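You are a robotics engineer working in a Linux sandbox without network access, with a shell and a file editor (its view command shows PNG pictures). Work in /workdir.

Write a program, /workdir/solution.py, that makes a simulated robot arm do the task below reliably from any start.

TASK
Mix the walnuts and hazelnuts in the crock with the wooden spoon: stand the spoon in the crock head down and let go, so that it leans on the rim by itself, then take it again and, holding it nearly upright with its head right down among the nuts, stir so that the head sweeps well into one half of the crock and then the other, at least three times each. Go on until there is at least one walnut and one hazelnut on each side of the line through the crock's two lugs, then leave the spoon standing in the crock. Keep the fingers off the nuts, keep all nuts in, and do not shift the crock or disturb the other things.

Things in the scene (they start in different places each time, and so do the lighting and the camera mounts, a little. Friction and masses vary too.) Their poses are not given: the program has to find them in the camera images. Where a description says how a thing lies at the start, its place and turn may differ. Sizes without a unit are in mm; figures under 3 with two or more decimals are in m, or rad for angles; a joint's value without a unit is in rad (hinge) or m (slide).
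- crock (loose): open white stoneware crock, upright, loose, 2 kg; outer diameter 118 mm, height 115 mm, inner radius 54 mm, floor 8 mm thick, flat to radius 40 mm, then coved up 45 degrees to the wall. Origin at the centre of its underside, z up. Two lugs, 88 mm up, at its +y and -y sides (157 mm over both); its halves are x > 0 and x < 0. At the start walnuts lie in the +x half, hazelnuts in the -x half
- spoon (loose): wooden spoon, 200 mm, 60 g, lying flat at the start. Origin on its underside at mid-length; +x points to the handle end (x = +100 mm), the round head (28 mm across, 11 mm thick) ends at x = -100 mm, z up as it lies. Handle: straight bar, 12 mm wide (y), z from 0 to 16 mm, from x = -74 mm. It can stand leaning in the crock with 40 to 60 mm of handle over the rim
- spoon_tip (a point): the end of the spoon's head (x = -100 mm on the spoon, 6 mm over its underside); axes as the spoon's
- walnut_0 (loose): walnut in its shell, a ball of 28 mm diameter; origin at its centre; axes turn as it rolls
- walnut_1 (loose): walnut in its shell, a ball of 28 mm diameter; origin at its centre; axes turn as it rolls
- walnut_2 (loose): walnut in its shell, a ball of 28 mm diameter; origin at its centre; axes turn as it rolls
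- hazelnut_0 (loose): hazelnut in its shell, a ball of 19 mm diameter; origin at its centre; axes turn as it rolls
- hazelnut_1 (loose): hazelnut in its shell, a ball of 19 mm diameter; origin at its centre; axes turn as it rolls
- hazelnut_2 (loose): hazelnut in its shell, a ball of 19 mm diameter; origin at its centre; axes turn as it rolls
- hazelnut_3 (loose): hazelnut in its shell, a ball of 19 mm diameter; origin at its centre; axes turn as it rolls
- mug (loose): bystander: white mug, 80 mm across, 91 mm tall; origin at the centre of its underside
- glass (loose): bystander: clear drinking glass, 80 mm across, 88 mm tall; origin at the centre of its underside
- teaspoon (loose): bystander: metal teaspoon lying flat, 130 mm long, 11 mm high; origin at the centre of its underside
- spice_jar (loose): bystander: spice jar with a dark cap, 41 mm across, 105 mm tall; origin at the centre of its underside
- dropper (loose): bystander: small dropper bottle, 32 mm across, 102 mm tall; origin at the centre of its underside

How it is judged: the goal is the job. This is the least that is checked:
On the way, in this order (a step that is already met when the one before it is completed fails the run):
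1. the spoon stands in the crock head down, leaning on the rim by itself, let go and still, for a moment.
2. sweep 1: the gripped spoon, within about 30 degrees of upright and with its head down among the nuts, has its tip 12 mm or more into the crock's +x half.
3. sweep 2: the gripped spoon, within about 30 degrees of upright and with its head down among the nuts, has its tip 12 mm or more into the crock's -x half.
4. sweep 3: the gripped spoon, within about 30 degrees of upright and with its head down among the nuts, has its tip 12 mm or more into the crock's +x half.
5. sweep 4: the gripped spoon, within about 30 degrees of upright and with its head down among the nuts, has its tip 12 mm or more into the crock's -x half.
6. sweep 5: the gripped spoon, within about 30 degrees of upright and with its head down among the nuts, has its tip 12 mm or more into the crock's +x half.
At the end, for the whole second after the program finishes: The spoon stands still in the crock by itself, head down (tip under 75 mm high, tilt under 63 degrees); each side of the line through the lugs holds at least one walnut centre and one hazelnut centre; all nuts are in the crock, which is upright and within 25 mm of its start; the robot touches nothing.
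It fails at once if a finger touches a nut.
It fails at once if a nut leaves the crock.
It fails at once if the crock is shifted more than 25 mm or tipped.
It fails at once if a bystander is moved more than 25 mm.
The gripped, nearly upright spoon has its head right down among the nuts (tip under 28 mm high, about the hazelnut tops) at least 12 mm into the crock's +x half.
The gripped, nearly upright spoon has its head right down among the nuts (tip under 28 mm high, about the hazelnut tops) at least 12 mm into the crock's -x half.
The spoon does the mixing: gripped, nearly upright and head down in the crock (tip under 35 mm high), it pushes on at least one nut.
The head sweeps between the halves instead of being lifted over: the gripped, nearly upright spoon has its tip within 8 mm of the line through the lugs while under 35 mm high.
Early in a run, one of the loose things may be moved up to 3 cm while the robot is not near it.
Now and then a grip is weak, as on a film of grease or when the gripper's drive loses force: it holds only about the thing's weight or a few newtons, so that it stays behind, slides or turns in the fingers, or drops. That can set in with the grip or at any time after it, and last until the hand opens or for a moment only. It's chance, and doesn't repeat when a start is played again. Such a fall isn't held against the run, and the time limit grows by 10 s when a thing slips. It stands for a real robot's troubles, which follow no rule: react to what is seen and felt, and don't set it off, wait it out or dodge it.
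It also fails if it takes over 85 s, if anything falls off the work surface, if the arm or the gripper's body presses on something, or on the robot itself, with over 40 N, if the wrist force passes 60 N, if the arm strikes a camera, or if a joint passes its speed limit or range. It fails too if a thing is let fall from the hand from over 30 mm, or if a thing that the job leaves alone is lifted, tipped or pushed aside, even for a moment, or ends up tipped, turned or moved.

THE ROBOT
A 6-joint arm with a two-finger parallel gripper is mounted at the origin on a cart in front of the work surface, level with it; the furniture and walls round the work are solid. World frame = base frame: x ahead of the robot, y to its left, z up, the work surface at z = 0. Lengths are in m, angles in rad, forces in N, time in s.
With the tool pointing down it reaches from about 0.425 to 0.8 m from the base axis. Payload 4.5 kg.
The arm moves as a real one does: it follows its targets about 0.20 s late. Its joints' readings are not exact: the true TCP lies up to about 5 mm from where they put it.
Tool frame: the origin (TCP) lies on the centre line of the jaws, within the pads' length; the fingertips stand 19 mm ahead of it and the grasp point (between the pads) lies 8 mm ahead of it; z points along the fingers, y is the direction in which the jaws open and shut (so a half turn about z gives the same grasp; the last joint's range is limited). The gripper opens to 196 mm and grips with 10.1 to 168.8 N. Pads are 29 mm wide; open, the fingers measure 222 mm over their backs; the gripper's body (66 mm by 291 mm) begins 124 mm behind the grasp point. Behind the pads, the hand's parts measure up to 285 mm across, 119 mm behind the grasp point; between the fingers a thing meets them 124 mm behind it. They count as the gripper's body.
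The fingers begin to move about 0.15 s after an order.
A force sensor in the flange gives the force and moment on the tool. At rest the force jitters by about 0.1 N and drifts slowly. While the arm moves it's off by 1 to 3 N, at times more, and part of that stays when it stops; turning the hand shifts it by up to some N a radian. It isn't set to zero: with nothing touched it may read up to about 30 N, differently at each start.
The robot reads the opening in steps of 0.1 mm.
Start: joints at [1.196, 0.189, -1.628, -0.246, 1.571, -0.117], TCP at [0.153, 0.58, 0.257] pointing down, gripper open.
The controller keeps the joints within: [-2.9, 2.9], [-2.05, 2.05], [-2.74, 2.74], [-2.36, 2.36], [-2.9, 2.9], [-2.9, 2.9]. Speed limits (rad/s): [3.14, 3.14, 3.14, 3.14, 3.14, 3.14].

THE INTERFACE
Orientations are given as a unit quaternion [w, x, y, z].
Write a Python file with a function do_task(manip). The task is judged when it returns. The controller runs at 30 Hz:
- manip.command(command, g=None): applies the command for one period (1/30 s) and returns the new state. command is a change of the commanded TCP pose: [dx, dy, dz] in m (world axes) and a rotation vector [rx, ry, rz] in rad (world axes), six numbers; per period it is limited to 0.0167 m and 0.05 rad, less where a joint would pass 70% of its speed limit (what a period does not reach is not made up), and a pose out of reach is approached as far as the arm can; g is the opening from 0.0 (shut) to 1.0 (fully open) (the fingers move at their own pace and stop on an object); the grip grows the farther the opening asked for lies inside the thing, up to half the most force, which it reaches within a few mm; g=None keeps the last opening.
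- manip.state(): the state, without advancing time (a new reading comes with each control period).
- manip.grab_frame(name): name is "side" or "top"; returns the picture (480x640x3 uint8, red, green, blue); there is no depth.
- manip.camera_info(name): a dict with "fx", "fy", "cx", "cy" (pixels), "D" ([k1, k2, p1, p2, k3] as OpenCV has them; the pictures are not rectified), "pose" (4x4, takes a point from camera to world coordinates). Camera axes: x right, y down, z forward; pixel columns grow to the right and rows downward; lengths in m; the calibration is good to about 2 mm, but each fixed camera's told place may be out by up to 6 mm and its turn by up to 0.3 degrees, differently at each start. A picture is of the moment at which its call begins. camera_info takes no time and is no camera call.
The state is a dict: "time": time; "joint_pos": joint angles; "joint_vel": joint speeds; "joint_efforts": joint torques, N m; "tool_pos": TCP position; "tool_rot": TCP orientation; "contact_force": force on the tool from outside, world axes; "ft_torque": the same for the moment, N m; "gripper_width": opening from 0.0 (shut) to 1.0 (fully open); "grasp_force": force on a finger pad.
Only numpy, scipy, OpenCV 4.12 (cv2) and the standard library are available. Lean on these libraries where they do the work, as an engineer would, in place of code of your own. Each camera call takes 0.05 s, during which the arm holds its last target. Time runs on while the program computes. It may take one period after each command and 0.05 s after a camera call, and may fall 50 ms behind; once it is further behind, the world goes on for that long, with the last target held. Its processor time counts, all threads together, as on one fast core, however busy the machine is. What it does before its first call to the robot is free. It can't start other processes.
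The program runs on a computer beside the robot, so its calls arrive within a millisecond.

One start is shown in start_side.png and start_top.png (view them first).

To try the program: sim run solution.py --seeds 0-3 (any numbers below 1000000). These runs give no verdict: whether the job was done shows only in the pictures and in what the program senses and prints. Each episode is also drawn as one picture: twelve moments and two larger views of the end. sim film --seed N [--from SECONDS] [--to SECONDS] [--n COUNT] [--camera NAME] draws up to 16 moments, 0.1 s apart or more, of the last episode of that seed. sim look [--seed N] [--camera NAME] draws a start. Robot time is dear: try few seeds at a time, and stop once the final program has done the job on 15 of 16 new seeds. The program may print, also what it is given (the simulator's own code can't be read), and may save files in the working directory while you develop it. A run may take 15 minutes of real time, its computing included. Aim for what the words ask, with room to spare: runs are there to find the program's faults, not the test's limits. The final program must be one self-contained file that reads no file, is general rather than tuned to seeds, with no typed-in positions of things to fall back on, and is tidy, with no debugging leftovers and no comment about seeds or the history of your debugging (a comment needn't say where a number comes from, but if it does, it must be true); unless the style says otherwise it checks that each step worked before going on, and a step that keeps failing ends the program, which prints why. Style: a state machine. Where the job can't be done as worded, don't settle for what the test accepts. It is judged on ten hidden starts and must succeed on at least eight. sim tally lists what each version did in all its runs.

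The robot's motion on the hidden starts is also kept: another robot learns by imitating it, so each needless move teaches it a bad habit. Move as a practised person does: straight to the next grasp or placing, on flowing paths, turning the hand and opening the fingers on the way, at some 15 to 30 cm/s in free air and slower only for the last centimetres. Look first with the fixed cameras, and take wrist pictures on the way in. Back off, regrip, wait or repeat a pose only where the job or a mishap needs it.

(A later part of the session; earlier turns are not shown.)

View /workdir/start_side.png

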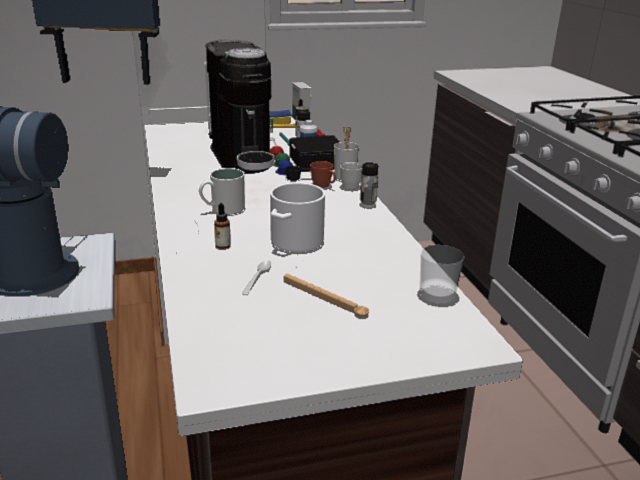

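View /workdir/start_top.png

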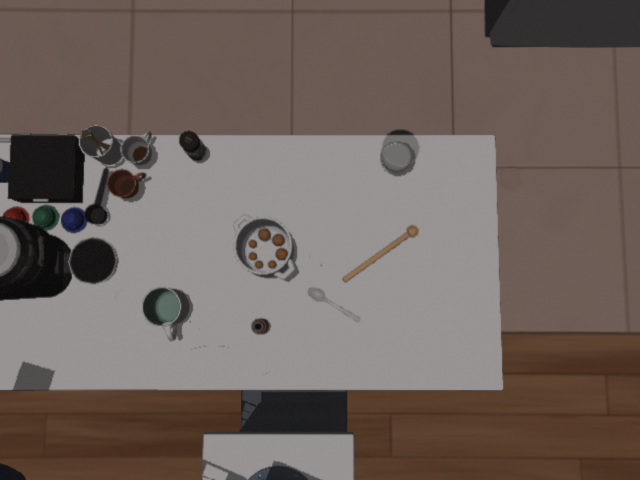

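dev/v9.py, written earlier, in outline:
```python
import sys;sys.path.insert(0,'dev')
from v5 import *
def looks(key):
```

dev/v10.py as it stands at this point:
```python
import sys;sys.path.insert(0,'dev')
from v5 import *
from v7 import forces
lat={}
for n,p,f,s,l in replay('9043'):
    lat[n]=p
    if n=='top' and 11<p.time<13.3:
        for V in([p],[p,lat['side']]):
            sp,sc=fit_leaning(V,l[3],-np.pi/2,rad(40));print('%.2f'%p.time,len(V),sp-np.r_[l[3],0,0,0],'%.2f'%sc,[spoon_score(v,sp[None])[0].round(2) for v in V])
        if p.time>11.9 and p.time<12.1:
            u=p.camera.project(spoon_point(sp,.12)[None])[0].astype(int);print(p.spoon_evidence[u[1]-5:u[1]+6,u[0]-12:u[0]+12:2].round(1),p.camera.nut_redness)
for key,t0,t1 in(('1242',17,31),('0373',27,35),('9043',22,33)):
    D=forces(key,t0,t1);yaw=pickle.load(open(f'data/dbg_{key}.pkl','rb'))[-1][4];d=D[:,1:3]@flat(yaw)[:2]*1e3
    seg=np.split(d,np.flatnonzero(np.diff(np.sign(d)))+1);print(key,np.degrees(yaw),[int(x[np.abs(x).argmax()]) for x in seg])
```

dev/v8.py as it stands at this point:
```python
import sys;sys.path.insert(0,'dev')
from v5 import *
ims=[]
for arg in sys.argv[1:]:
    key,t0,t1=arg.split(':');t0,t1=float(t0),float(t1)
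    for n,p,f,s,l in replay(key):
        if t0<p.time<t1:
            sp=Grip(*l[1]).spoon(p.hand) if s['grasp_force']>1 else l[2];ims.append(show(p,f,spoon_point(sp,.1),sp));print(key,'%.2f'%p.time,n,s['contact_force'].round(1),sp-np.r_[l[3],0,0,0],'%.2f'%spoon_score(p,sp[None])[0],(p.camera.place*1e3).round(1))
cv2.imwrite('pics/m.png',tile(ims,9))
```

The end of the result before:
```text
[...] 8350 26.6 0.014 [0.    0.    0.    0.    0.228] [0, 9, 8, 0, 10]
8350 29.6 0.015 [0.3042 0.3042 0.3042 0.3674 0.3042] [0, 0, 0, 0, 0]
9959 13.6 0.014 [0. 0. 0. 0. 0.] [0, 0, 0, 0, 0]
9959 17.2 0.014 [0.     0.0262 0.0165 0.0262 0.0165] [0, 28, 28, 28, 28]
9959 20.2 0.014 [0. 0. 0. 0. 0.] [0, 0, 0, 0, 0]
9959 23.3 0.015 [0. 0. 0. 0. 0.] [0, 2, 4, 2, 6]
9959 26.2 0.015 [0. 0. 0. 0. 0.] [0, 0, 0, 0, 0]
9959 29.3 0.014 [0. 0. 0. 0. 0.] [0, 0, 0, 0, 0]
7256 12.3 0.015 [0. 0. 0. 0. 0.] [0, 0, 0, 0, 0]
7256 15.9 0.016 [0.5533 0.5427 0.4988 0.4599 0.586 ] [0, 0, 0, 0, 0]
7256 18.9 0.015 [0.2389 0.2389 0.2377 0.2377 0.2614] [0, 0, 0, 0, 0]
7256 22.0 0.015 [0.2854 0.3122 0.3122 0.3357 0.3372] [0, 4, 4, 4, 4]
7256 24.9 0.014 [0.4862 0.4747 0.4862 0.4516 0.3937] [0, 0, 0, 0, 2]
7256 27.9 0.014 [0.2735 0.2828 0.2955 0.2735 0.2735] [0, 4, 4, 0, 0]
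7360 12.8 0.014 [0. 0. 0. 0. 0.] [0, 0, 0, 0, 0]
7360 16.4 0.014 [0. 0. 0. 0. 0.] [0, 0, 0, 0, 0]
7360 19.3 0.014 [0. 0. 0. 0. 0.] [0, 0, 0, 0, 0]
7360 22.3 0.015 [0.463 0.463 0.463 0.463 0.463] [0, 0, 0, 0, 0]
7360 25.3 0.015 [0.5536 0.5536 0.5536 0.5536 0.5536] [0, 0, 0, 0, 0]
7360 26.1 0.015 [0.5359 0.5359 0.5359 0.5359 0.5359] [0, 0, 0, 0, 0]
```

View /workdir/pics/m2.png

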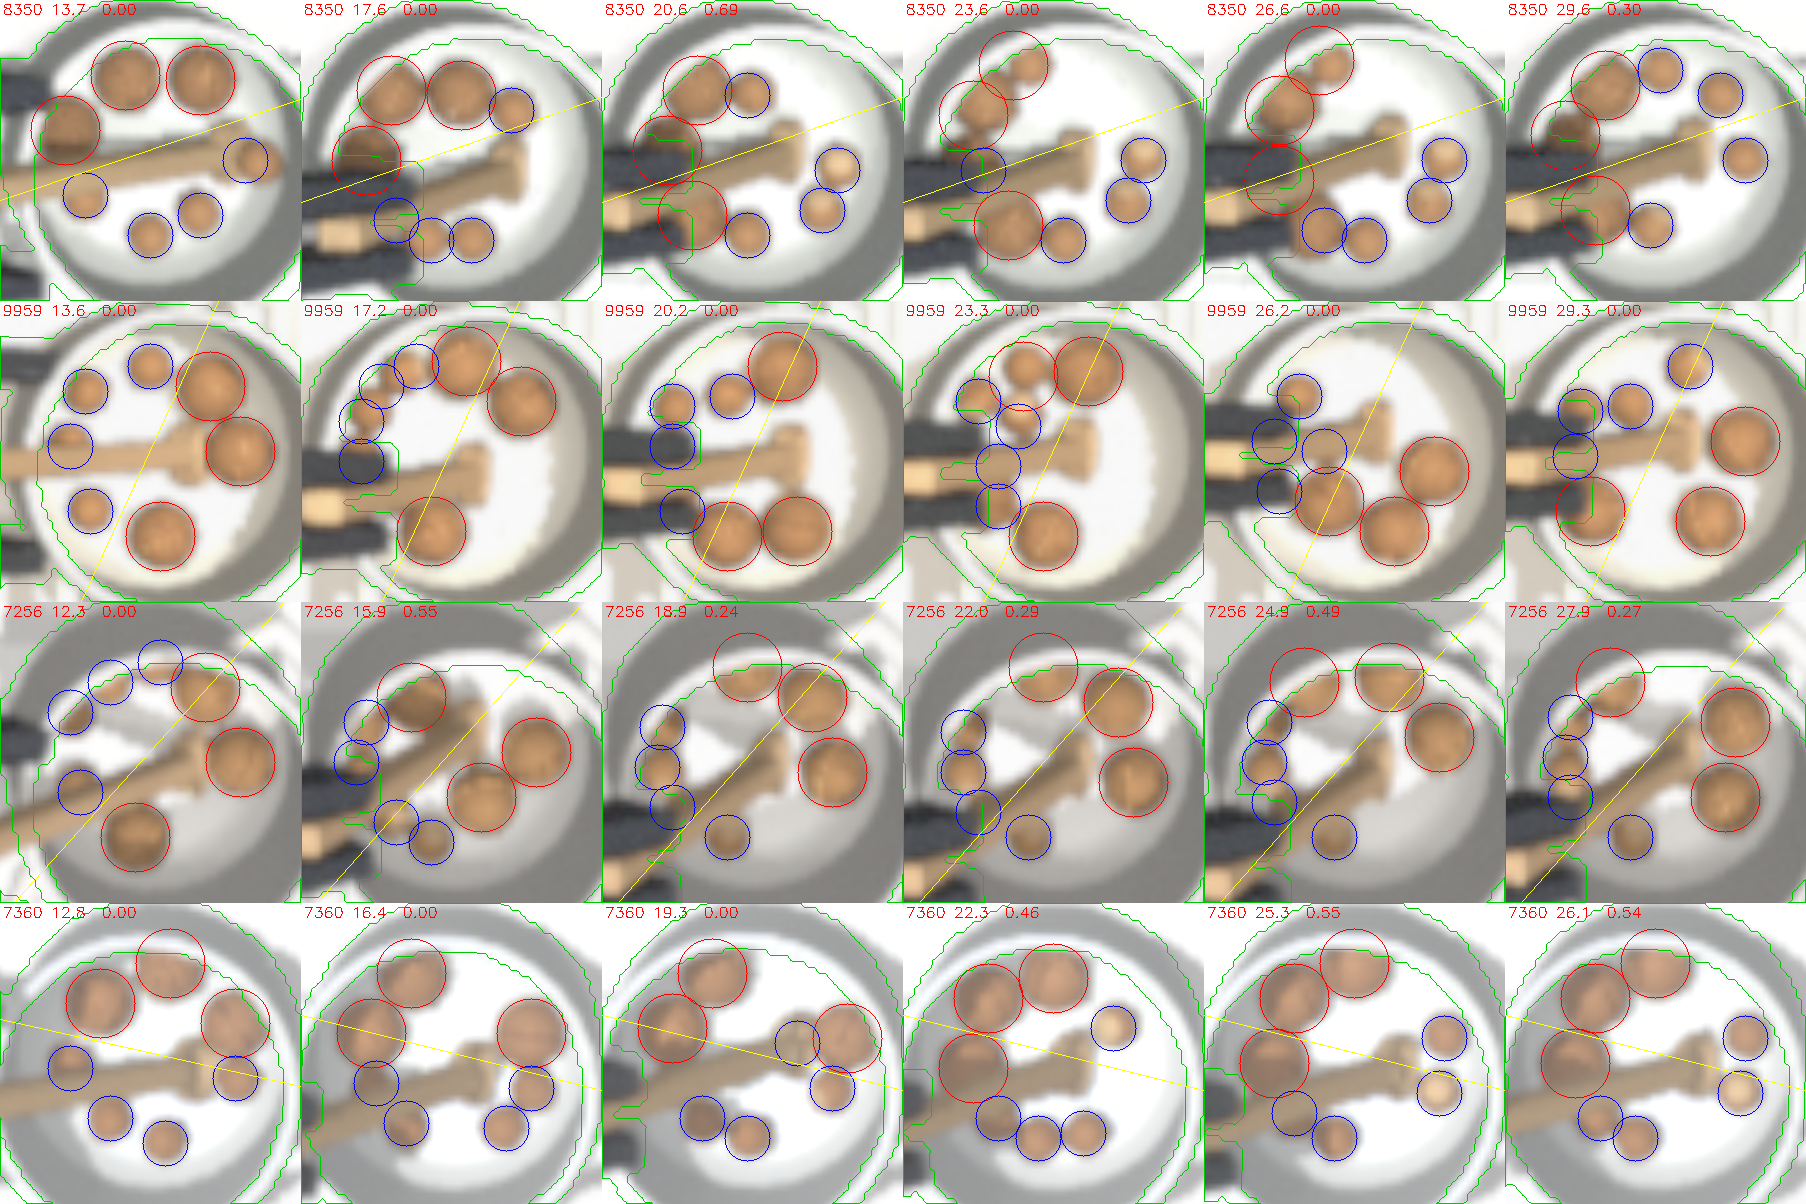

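```bash
cd /workdir && cat > dev/t3.py <<'E'
import sys;sys.path.insert(0,'dev')
from v9 import *
import time
D=[]
for key in '8350 9959 7256 7360'.split():
    for p,crock,sp,yaw in looks(key): D.append((nut_cover(p,crock,sp),yaw))
def opt(cov,yaw,random,tries,sched,order):
    covers = np.repeat(cov[None], 5, axis=0)
    for case, (kind, side) in enumerate(itertools.product((0, 1), (-1, 1)), 1):
        covers[case, kind, side * FLOOR_CELLS @ flat(yaw)[:2] > 0.002] = -9
    covers = np.repeat(covers.swapaxes(0, 1), tries, axis=1)
    jitter = random.random((2 * 5 * tries, len(FLOOR_CELLS)), np.float32)
    if order&2: jitter=-np.log(-np.log(jitter+1e-9))*.2
    cells = {}
    for noise in sched:
        for nut in (random.permutation(7) if order&1 else range(7)):
            kind=KINDS[nut]
            cells.pop(nut, None)
            blocked = functools.reduce(np.logical_or, (CLASHES[kind + KINDS[other]][at] for other, at in cells.items()), False)
            shaken = covers[kind] + np.float32(noise) * jitter[random.integers(5 * tries):][:5 * tries]
            cells[nut] = (shaken - np.float32(9) * blocked).argmax(1)
    totals = sum(covers[KINDS[nut], np.arange(5 * tries), at] for nut, at in cells.items()).reshape(5,-1).max(1)
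    return totals.max(),totals[1:].max()
V=[(24,(1.2,.8,.5,.25,0,0),0),(48,(1.2,.8,.5,.25,0,0),0),(48,(2,1.2,.7,.3,0,0),0),(48,(3,1.5,.7,.3,0,0),0),(48,(1.2,.8,.5,.25,0,0),2),(48,(2,1.2,.7,.3,0,0),2),(72,(1.2,.4,0,0),2),(32,(1.5,1.2,1,.8,.6,.4,.2,0,0),2),(48,(.8,.6,.4,.2,0,0),2)]
R=[];T=[]
for v in V:
    t=time.time();R.append([[opt(*d,np.random.default_rng(i),*v) for i in range(4)] for d in D]);T.append((time.time()-t)/4/len(D))
R=np.array(R);B=R.max((0,2),keepdims=True)
for v,t,r in zip(V,T,B-R): print(v,'%.3f'%t,r.mean((0,1)),(r>.15).mean((0,1)),r.max((0,1)))
print((B[0,:,0,0]-B[0,:,0,1]))
E
OMP_NUM_THREADS=1 python3 dev/t3.py
cat > dev/t4.py <<'E'
import sys;sys.path.insert(0,'dev')
from v9 import *
from scipy.optimize import linear_sum_assignment as lsa
turn=np.exp(1j*LEAN_HEADING)
def pairs(key):
    info,states,fr=load(key);L=pickle.load(open(f'data/dbg_{key}.pkl','rb'));T=np.array([l[0] for l in L])
    ls=[(p.time,crock,find_nuts(p,crock,sp,yaw,np.random.default_rng(0))[0]@[1,1j]/turn) for p,crock,sp,yaw in looks(key)]
    ts=np.array([s[0]['time'] for s in states])
    for (t0,c0,n0),(t1,c1,n1) in zip(ls,ls[1:]):
        if not 2.5<t1-t0<4.2: continue
        g=Grip(*L[np.abs(T-t1).argmin()][1]);tt=np.arange(max(t0,t1-3.2),t1,.05)
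        tips=np.array([complex(*(g.spoon(measured_hand(states[np.abs(ts-t).argmin()][0]))[:2]-(c0+(c1-c0)*(t-t0)/(t1-t0))))/turn for t in tt])
        yield key,t0,n0,tips,n1,np.linalg.norm(c1-c0)
def dist(a,b):
    o=[]
    for k in (slice(0,3),slice(3,7)):
        C=np.abs(a[k,None]-b[k]);o+=list(C[lsa(C)])
    return np.array(o)
if __name__=='__main__':
    P=[x for k in sys.argv[1:] for x in pairs(k)];pickle.dump(P,open('data/pairs.pkl','wb'))
    print('still',np.mean([np.minimum(dist(p[2],p[4]),.02).mean() for p in P]))
    for drag in (.02,.04,.08,.15,.3,.6,2):
        print(drag,np.mean([np.minimum(dist(push_nuts(p[2][:,None],p[3][:,None],drag)[0][:,0],p[4]),.02).mean() for p in P]))
    ims=[]
    for key,t0,n0,f,n1,sh in P:
        end,pinch=push_nuts(n0[:,None],f[:,None],.3);print(key,'%.1f pinch %.1f shift %.1f'%(t0,pinch[0]*1e3,sh*1e3))
        im=np.full((300,300,3),255,np.uint8);px=lambda z:(int(150-z.real*2800),int(150+z.imag*2800))
        for a,b,c,r in zip(n0,end[:,0],n1,NUT_RADII): cv2.circle(im,px(a),int(r*2800),(190,190,190));cv2.circle(im,px(b),int(r*2800),(0,0,255),1);cv2.circle(im,px(c),int(r*2800),(255,0,0),2);cv2.line(im,px(a),px(b),(150,150,150))
        cv2.polylines(im,[np.array([px(z) for z in f])],False,(0,140,0),2);cv2.putText(im,'%s %.1f'%(key,t0),(2,14),0,.5,(0,0,255));ims.append(im)
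    cv2.imwrite('pics/m.png',tile(ims[:24],6))
E
python3 dev/t4.py 8350 9959 7256 7360
```

View /workdir/pics/m.png

```text
(24, (1.2, 0.8, 0.5, 0.25, 0, 0), 0) 0.011 [0.062  0.0609] [0.125  0.1094] [0.9761 0.6363]
(48, (1.2, 0.8, 0.5, 0.25, 0, 0), 0) 0.022 [0.0374 0.0462] [0.0938 0.0781] [0.9461 0.5558]
(48, (2, 1.2, 0.7, 0.3, 0, 0), 0) 0.024 [0.0242 0.0384] [0.0625 0.0677] [0.6472 0.5443]
(48, (3, 1.5, 0.7, 0.3, 0, 0), 0) 0.023 [0.0226 0.0289] [0.0573 0.0312] [0.5729 0.3544]
(48, (1.2, 0.8, 0.5, 0.25, 0, 0), 2) 0.023 [0.0019 0.0162] [0.     0.0156] [0.0595 0.2575]
(48, (2, 1.2, 0.7, 0.3, 0, 0), 2) 0.025 [0.0045 0.0156] [0.0052 0.0052] [0.2552 0.1856]
(72, (1.2, 0.4, 0, 0), 2) 0.029 [0.0017 0.0191] [0.     0.0104] [0.0595 0.1769]
(32, (1.5, 1.2, 1, 0.8, 0.6, 0.4, 0.2, 0, 0), 2) 0.025 [0.0025 0.0137] [0.     0.0052] [0.0595 0.2575]
(48, (0.8, 0.6, 0.4, 0.2, 0, 0), 2) 0.023 [0.0018 0.0184] [0.    0.026] [0.0595 0.2532]
[0.     0.     0.654  0.3127 0.2212 0.3172 0.4192 0.471  0.3698 0.3763 0.4016 0.3664 0.     0.0069 0.     0.     0.0177 0.     0.392  0.4319 0.3188 0.4382 0.5405 0.6611 0.     0.4618 0.2492
 0.2678 0.1735 0.269  0.325  0.2922 0.3804 0.3015 0.3552 0.3214 0.     0.     0.     0.4857 0.5555 0.5412 0.5439 0.5172 0.4132 0.2552 0.4133 0.4525]
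still 0.006755547243961021
0.02 0.008378654772809208
0.04 0.007814803016465696
0.08 0.007746433225081527
0.15 0.00683865042060189
0.3 0.006888842322207361
0.6 0.006895435026920283
2 0.00615032733132932
8350 13.7 pinch 14.4 shift 2.8
8350 17.6 pinch 2.6 shift 0.2
8350 20.6 pinch 3.1 shift 0.4
8350 23.6 pinch 0.0 shift 0.4
8350 26.6 pinch 3.7 shift 2.5
8350 29.6 pinch 0.0 shift 0.2
8350 32.6 pinch 0.0 shift 0.3
8350 35.7 pinch 0.0 shift 0.4
8350 38.6 pinch 0.0 shift 0.3
8350 41.6 pinch 0.0 shift 0.0
8350 44.6 pinch 0.0 shift 0.3
9959 13.6 pinch 4.5 shift 5.0
9959 17.2 pinch 3.5 shift 0.7
9959 20.2 pinch 2.9 shift 0.6
9959 23.3 pinch 2.6 shift 1.0
9959 26.2 pinch 2.0 shift 0.2
9959 29.3 pinch 0.2 shift 0.4
9959 32.2 pinch 0.0 shift 0.2
9959 35.3 pinch 0.0 shift 0.2
9959 38.3 pinch 0.0 shift 0.0
7256 12.3 pinch 6.1 shift 8.1
7256 15.9 pinch 1.6 shift 1.9
7256 18.9 pinch 1.1 shift 0.8
7256 22.0 pinch 1.3 shift 0.6
7256 24.9 pinch 1.0 shift 0.8
7256 27.9 pinch 0.5 shift 0.4
7256 31.0 pinch 0.0 shift 0.5
7256 33.9 pinch 0.2 shift 0.7
7256 36.9 pinch 0.0 shift 0.6
7256 39.9 pinch 0.0 shift 0.4
7256 42.9 pinch 0.0 shift 0.2
7360 12.8 pinch 4.6 shift 6.3
7360 16.4 pinch 3.4 shift 1.3
7360 19.3 pinch 5.5 shift 5.0
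7360 22.3 pinch 2.0 shift 0.4
7360 34.7 pinch 3.9 shift 0.4
7360 38.5 pinch 5.5 shift 4.1
7360 42.3 pinch 1.9 shift 0.4
```

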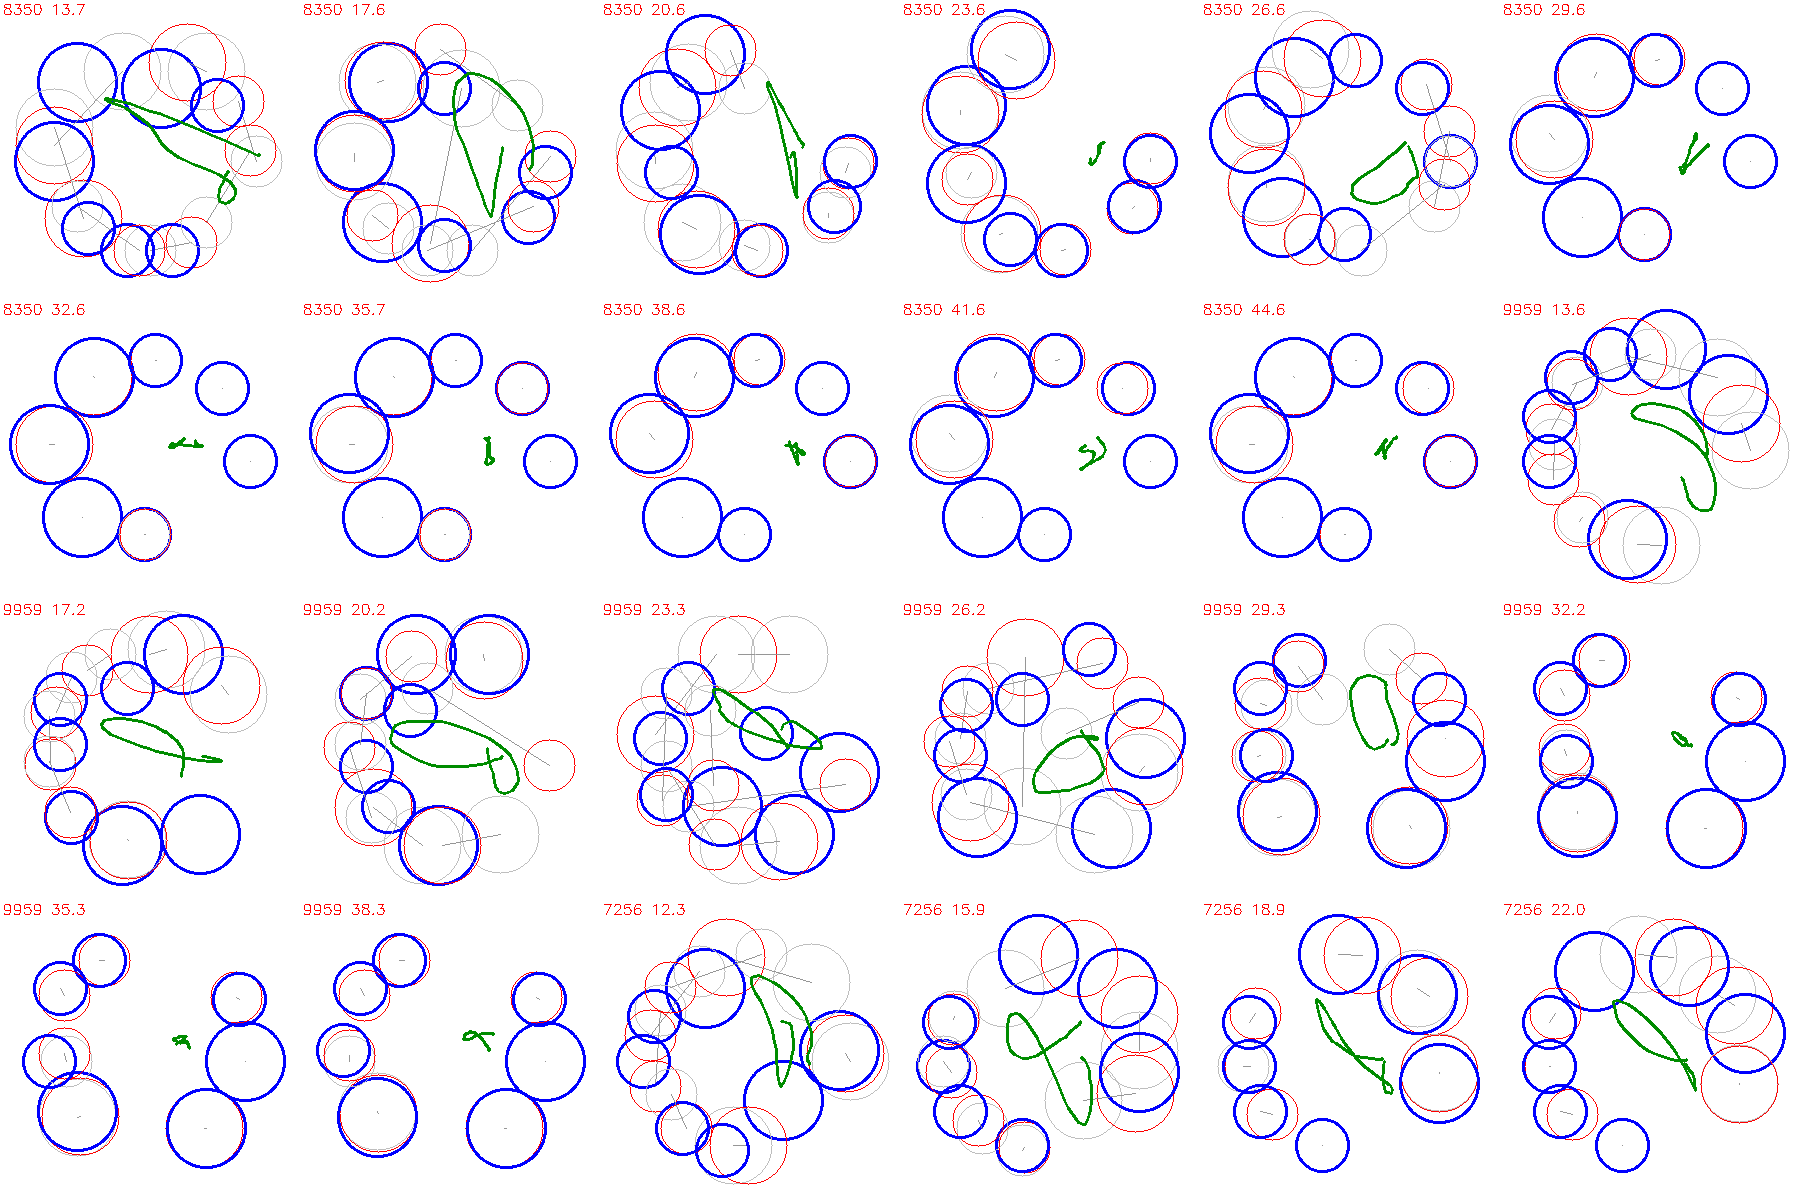

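```bash
cd /workdir && cat > dev/t5.py <<'E'
import sys;sys.path.insert(0,'dev')
from v9 import *
for arg in sys.argv[1:]:
    key,t0,t1=arg.split(':');t0,t1=float(t0),float(t1);ref={};print(key);F0=None
    for n,p,f,s,l in replay(key):
        if t0<p.time<t1:
            c,q=rim_fit(p,l[3],.02);px=p.camera.project(np.r_[c,RIM_Z]);cam=ref.setdefault(n+'c',__import__('copy').copy(p.camera));c=cam.on_plane(px,RIM_Z)[:2]
            ref.setdefault(n,c);F0=s['contact_force'] if F0 is None else F0
            sp=Grip(*l[1]).spoon(p.hand) if s['grasp_force']>1 else l[2]
            print('%.2f %4s q%.2f'%(p.time,n,q),np.round((c-ref[n])*1e3,1),'F',np.round(s['contact_force']-F0,1),'g%.0f'%s['grasp_force'],np.round((sp[:3]-np.r_[l[3],0])*1e3),np.round(np.degrees(sp[3:])))
E
python3 dev/t5.py 7256:11.5:16 9959:12.8:17.3 7360:12:16.5
```

```text
7256
11.58  top q0.79 [0. 0.] F [0. 0. 0.] g0 [ 0. 17. 14.] [-90.  59.]
11.77 side q0.64 [0. 0.] F [ 0.9  0.2 -1.4] g0 [ 6. 21. 12.] [-95.  58.]
11.95  top q0.79 [ 0.  -0.1] F [ 1.3 -0.6 -2.3] g0 [ 6. 21. 12.] [-95.  58.]
12.13 side q0.54 [ 0.8 -0.3] F [-0.   0.3 -2.4] g0 [ 5. 23. 12.] [-94.  57.]
12.32  top q0.79 [-0.4  0.1] F [ 0.1 -0.1 -1.8] g0 [ 5. 23. 12.] [-94.  57.]
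12.53 side q0.46 [ 1.8 -0.6] F [ 0.4 -0.5 -1.6] g0 [ 6. 23. 12.] [-95.  57.]
12.75  top q0.74 [0.1 0.5] F [ 0.6 -0.7 -1.4] g0 [ 5. 22. 12.] [-95.  57.]
13.03 side q0.50 [ 2.1 -0.9] F [ 0.2 -0.3 -1.7] g84 [ 6. 21. 11.] [-95.  58.]
13.25  top q0.74 [0.1 0.5] F [ 0.2 -1.1 -3. ] g84 [ 6. 21. 12.] [-95.  58.]
13.47 side q0.64 [1.8 0.1] F [-0.  -2.  -4.6] g84 [ 4. 21. 13.] [-95.  59.]
13.68  top q0.68 [0.3 0.1] F [ 1.4 -2.  -3.9] g84 [-4. 22. 14.] [-93.  64.]
13.90 side q0.74 [ 1.1 -1.1] F [ 2.6 -1.5 -2.8] g84 [-16.  16.  14.] [-91.  71.]
14.12  top q0.60 [-3.3 -2.2] F [ 0.5  1.8 -1.2] g84 [-19.   6.  16.] [-90.  79.]
14.33 side q0.71 [-2.9 -3.5] F [-0.6  0.4 -1.6] g84 [-16.   3.  15.] [-90.  82.]
14.55  top q0.55 [-3.3 -2.1] F [ 0.1  1.3 -1.8] g84 [-5.  8. 15.] [-90.  80.]
14.77 side q0.74 [-2.1 -4. ] F [-5.5 -2.  -1.4] g84 [12. 12. 14.] [-90.  77.]
14.98  top q0.57 [7.8 1.7] F [-1.5 -0.1 -2.2] g84 [11. 10. 14.] [-90.  75.]
15.20 side q0.75 [ 8.8 -0.3] F [ 0.9  1.1 -1.7] g84 [ 8. 12. 15.] [-90.  74.]
15.42  top q0.59 [7.8 1.9] F [ 0.2  1.1 -2.5] g84 [-3. 15. 15.] [-90.  72.]
15.63 side q0.71 [8.9 0.1] F [ 0.1  0.9 -0.8] g84 [-10.  13.  15.] [-90.  69.]
15.85  top q0.63 [7.9 1.5] F [ 0.2 -0.1 -1.9] g84 [-10.  11.  15.] [-90.  66.]
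15.93  top q0.63 [7.9 1.5] F [ 0.3 -0.3 -2.9] g84 [-10.  11.  15.] [-90.  65.]
9959
12.85  top q0.67 [0. 0.] F [0. 0. 0.] g0 [-0. 17. 14.] [-90.  59.]
13.03 side q0.59 [0. 0.] F [ 0.2 -0.5 -0.5] g0 [ 1. 22. 12.] [-93.  57.]
13.22  top q0.67 [-0.1  0. ] F [-0.4 -1.4  1. ] g0 [ 1. 21. 12.] [-93.  57.]
13.40 side q0.54 [-0.2 -0.1] F [-0.5 -3.6  1.6] g0 [ 1. 20. 14.] [-93.  57.]
13.58  top q0.71 [-0.   0.2] F [-0.1 -4.7  0.9] g0 [ 1. 20. 14.] [-93.  57.]
13.80 side q0.43 [ 0.5 -0.9] F [ 0.  -3.9  1.6] g0 [ 1. 20. 14.] [-93.  57.]
14.02  top q0.69 [-0.2 -0.2] F [-0.2 -3.9  1.7] g0 [ 1. 20. 14.] [-93.  57.]
14.29 side q0.53 [-0.4  0. ] F [ 0.  -4.1  1.2] g84 [-0. 20. 14.] [-93.  57.]
14.51  top q0.72 [0.2 0.4] F [-0.2 -4.8  0.7] g84 [-1. 20. 14.] [-93.  57.]
14.72 side q0.60 [ 0.3 -0.6] F [ 0.4 -6.1 -1.2] g84 [-2. 20. 14.] [-93.  59.]
14.94  top q0.71 [0.3 0.1] F [ 0.8 -5.8 -0.6] g84 [-9. 18. 14.] [-92.  64.]
15.16 side q0.68 [ 0.1 -1. ] F [ 7.2 -1.6 -2.6] g85 [-18.   9.  14.] [-90.  73.]
15.38  top q0.70 [-4.8 -0.5] F [ 1.8 -0.1 -0.8] g84 [-13.  -4.  14.] [-90.  82.]
15.59 side q0.69 [-5.7 -2.2] F [-0.8 -0.4  0.7] g84 [-9. -5. 15.] [-90.  86.]
15.81  top q0.60 [-5.6 -0.6] F [-1.  -1.3  1.1] g84 [-4.  9. 14.] [-90.  82.]
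16.02 side q0.72 [-4.9 -2.7] F [-1.2 -3.   0.1] g84 [ 6. 21. 14.] [-90.  76.]
16.24  top q0.70 [-5.7  0.1] F [-0.5 -3.6  0.2] g84 [18. 23. 14.] [-90.  73.]
16.46 side q0.67 [-5.4 -2.5] F [-1.  -1.3  0.5] g84 [23. 20. 15.] [-90.  73.]
16.68  top q0.72 [-5.6 -0.6] F [ 0.1 -1.5  0.5] g84 [22. 15. 14.] [-90.  73.]
16.89 side q0.68 [-4.7 -2.8] F [ 0.2 -0.8  1.3] g84 [16. 13. 15.] [-90.  70.]
17.11  top q0.72 [-5.  -0.9] F [-0.1 -2.6  1.5] g84 [11. 12. 15.] [-90.  67.]
17.23  top q0.72 [-5.  -0.9] F [-0.6 -3.5  0.9] g84 [10. 11. 15.] [-90.  66.]
7360
12.05  top q0.67 [0. 0.] F [0. 0. 0.] g0 [ 0. 15. 14.] [-90.  59.]
12.23 side q0.50 [0. 0.] F [ 0.3 -1.4  1.1] g0 [ 8. 24. 12.] [-96.  57.]
12.42  top q0.78 [-0.3  0. ] F [ 0.5 -0.9  1.8] g0 [ 7. 24. 12.] [-96.  57.]
12.60 side q0.35 [-0.7  0.4] F [ 0.5 -0.9  0.6] g0 [ 8. 24. 12.] [-96.  57.]
12.78  top q0.78 [ 0.2 -0.2] F [ 0.5 -1.1  1.2] g0 [ 7. 24. 12.] [-96.  57.]
13.00 side q0.19 [0.9 1. ] F [ 0.2 -0.9  0.8] g0 [ 8. 25. 12.] [-98.  56.]
13.22  top q0.73 [ 0.1 -0.2] F [-0.1 -0.9  1.2] g0 [ 8. 25. 12.] [-98.  56.]
13.49 side q0.21 [0.1 0.8] F [ 0.3 -0.7  0.5] g84 [ 6. 24. 11.] [-96.  57.]
13.71  top q0.73 [ 0.1 -0.1] F [ 0.1 -0.8 -0.3] g84 [ 6. 24. 11.] [-96.  57.]
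13.93 side q0.33 [ 0.8 -0.7] F [-0.  -2.4 -1.5] g84 [ 4. 24. 13.] [-96.  58.]
14.14  top q0.69 [ 0.5 -0.1] F [ 1.1 -2.5 -1.1] g84 [-4. 26. 14.] [-93.  63.]
14.36 side q0.55 [-0.9 -1. ] F [ 7.  -1.6 -0.7] g85 [-15.  21.  15.] [-91.  69.]
14.57  top q0.60 [-5.8  0.3] F [ 2.4 -1.2 -0.9] g84 [-13.   6.  15.] [-90.  76.]
14.79 side q0.40 [-5.9 -1.2] F [ 0.4 -1.3 -1.6] g84 [-10.  -2.  15.] [-90.  80.]
15.01  top q0.53 [-5.8  0. ] F [-1.1 -1.1 -0.8] g84 [ 2. -4. 15.] [-90.  81.]
15.22 side q0.35 [-6.3 -2.1] F [-0.9 -0.9 -0.5] g84 [18. -3. 15.] [-90.  80.]
15.44  top q0.52 [-5.7  0.1] F [-0.1 -0.2 -0.1] g84 [30. -2. 15.] [-90.  81.]
15.66 side q0.29 [-6.3 -1.5] F [0.5 0.8 0.3] g84 [30.  0. 15.] [-90.  80.]
15.88  top q0.51 [-5.8  0.1] F [2.  0.4 0.9] g84 [23.  5. 15.] [-90.  76.]
16.09 side q0.60 [-5.4 -0.2] F [ 0.8 -0.8  0.8] g84 [14. 10. 14.] [-90.  70.]
16.31  top q0.65 [-6.1  0.4] F [-0.5 -0.3 -0.7] g84 [ 9. 13. 14.] [-90.  65.]
16.39  top q0.64 [-5.6  0.2] F [ 0.1 -0.5 -0.5] g84 [ 8. 13. 14.] [-90.  64.]
```

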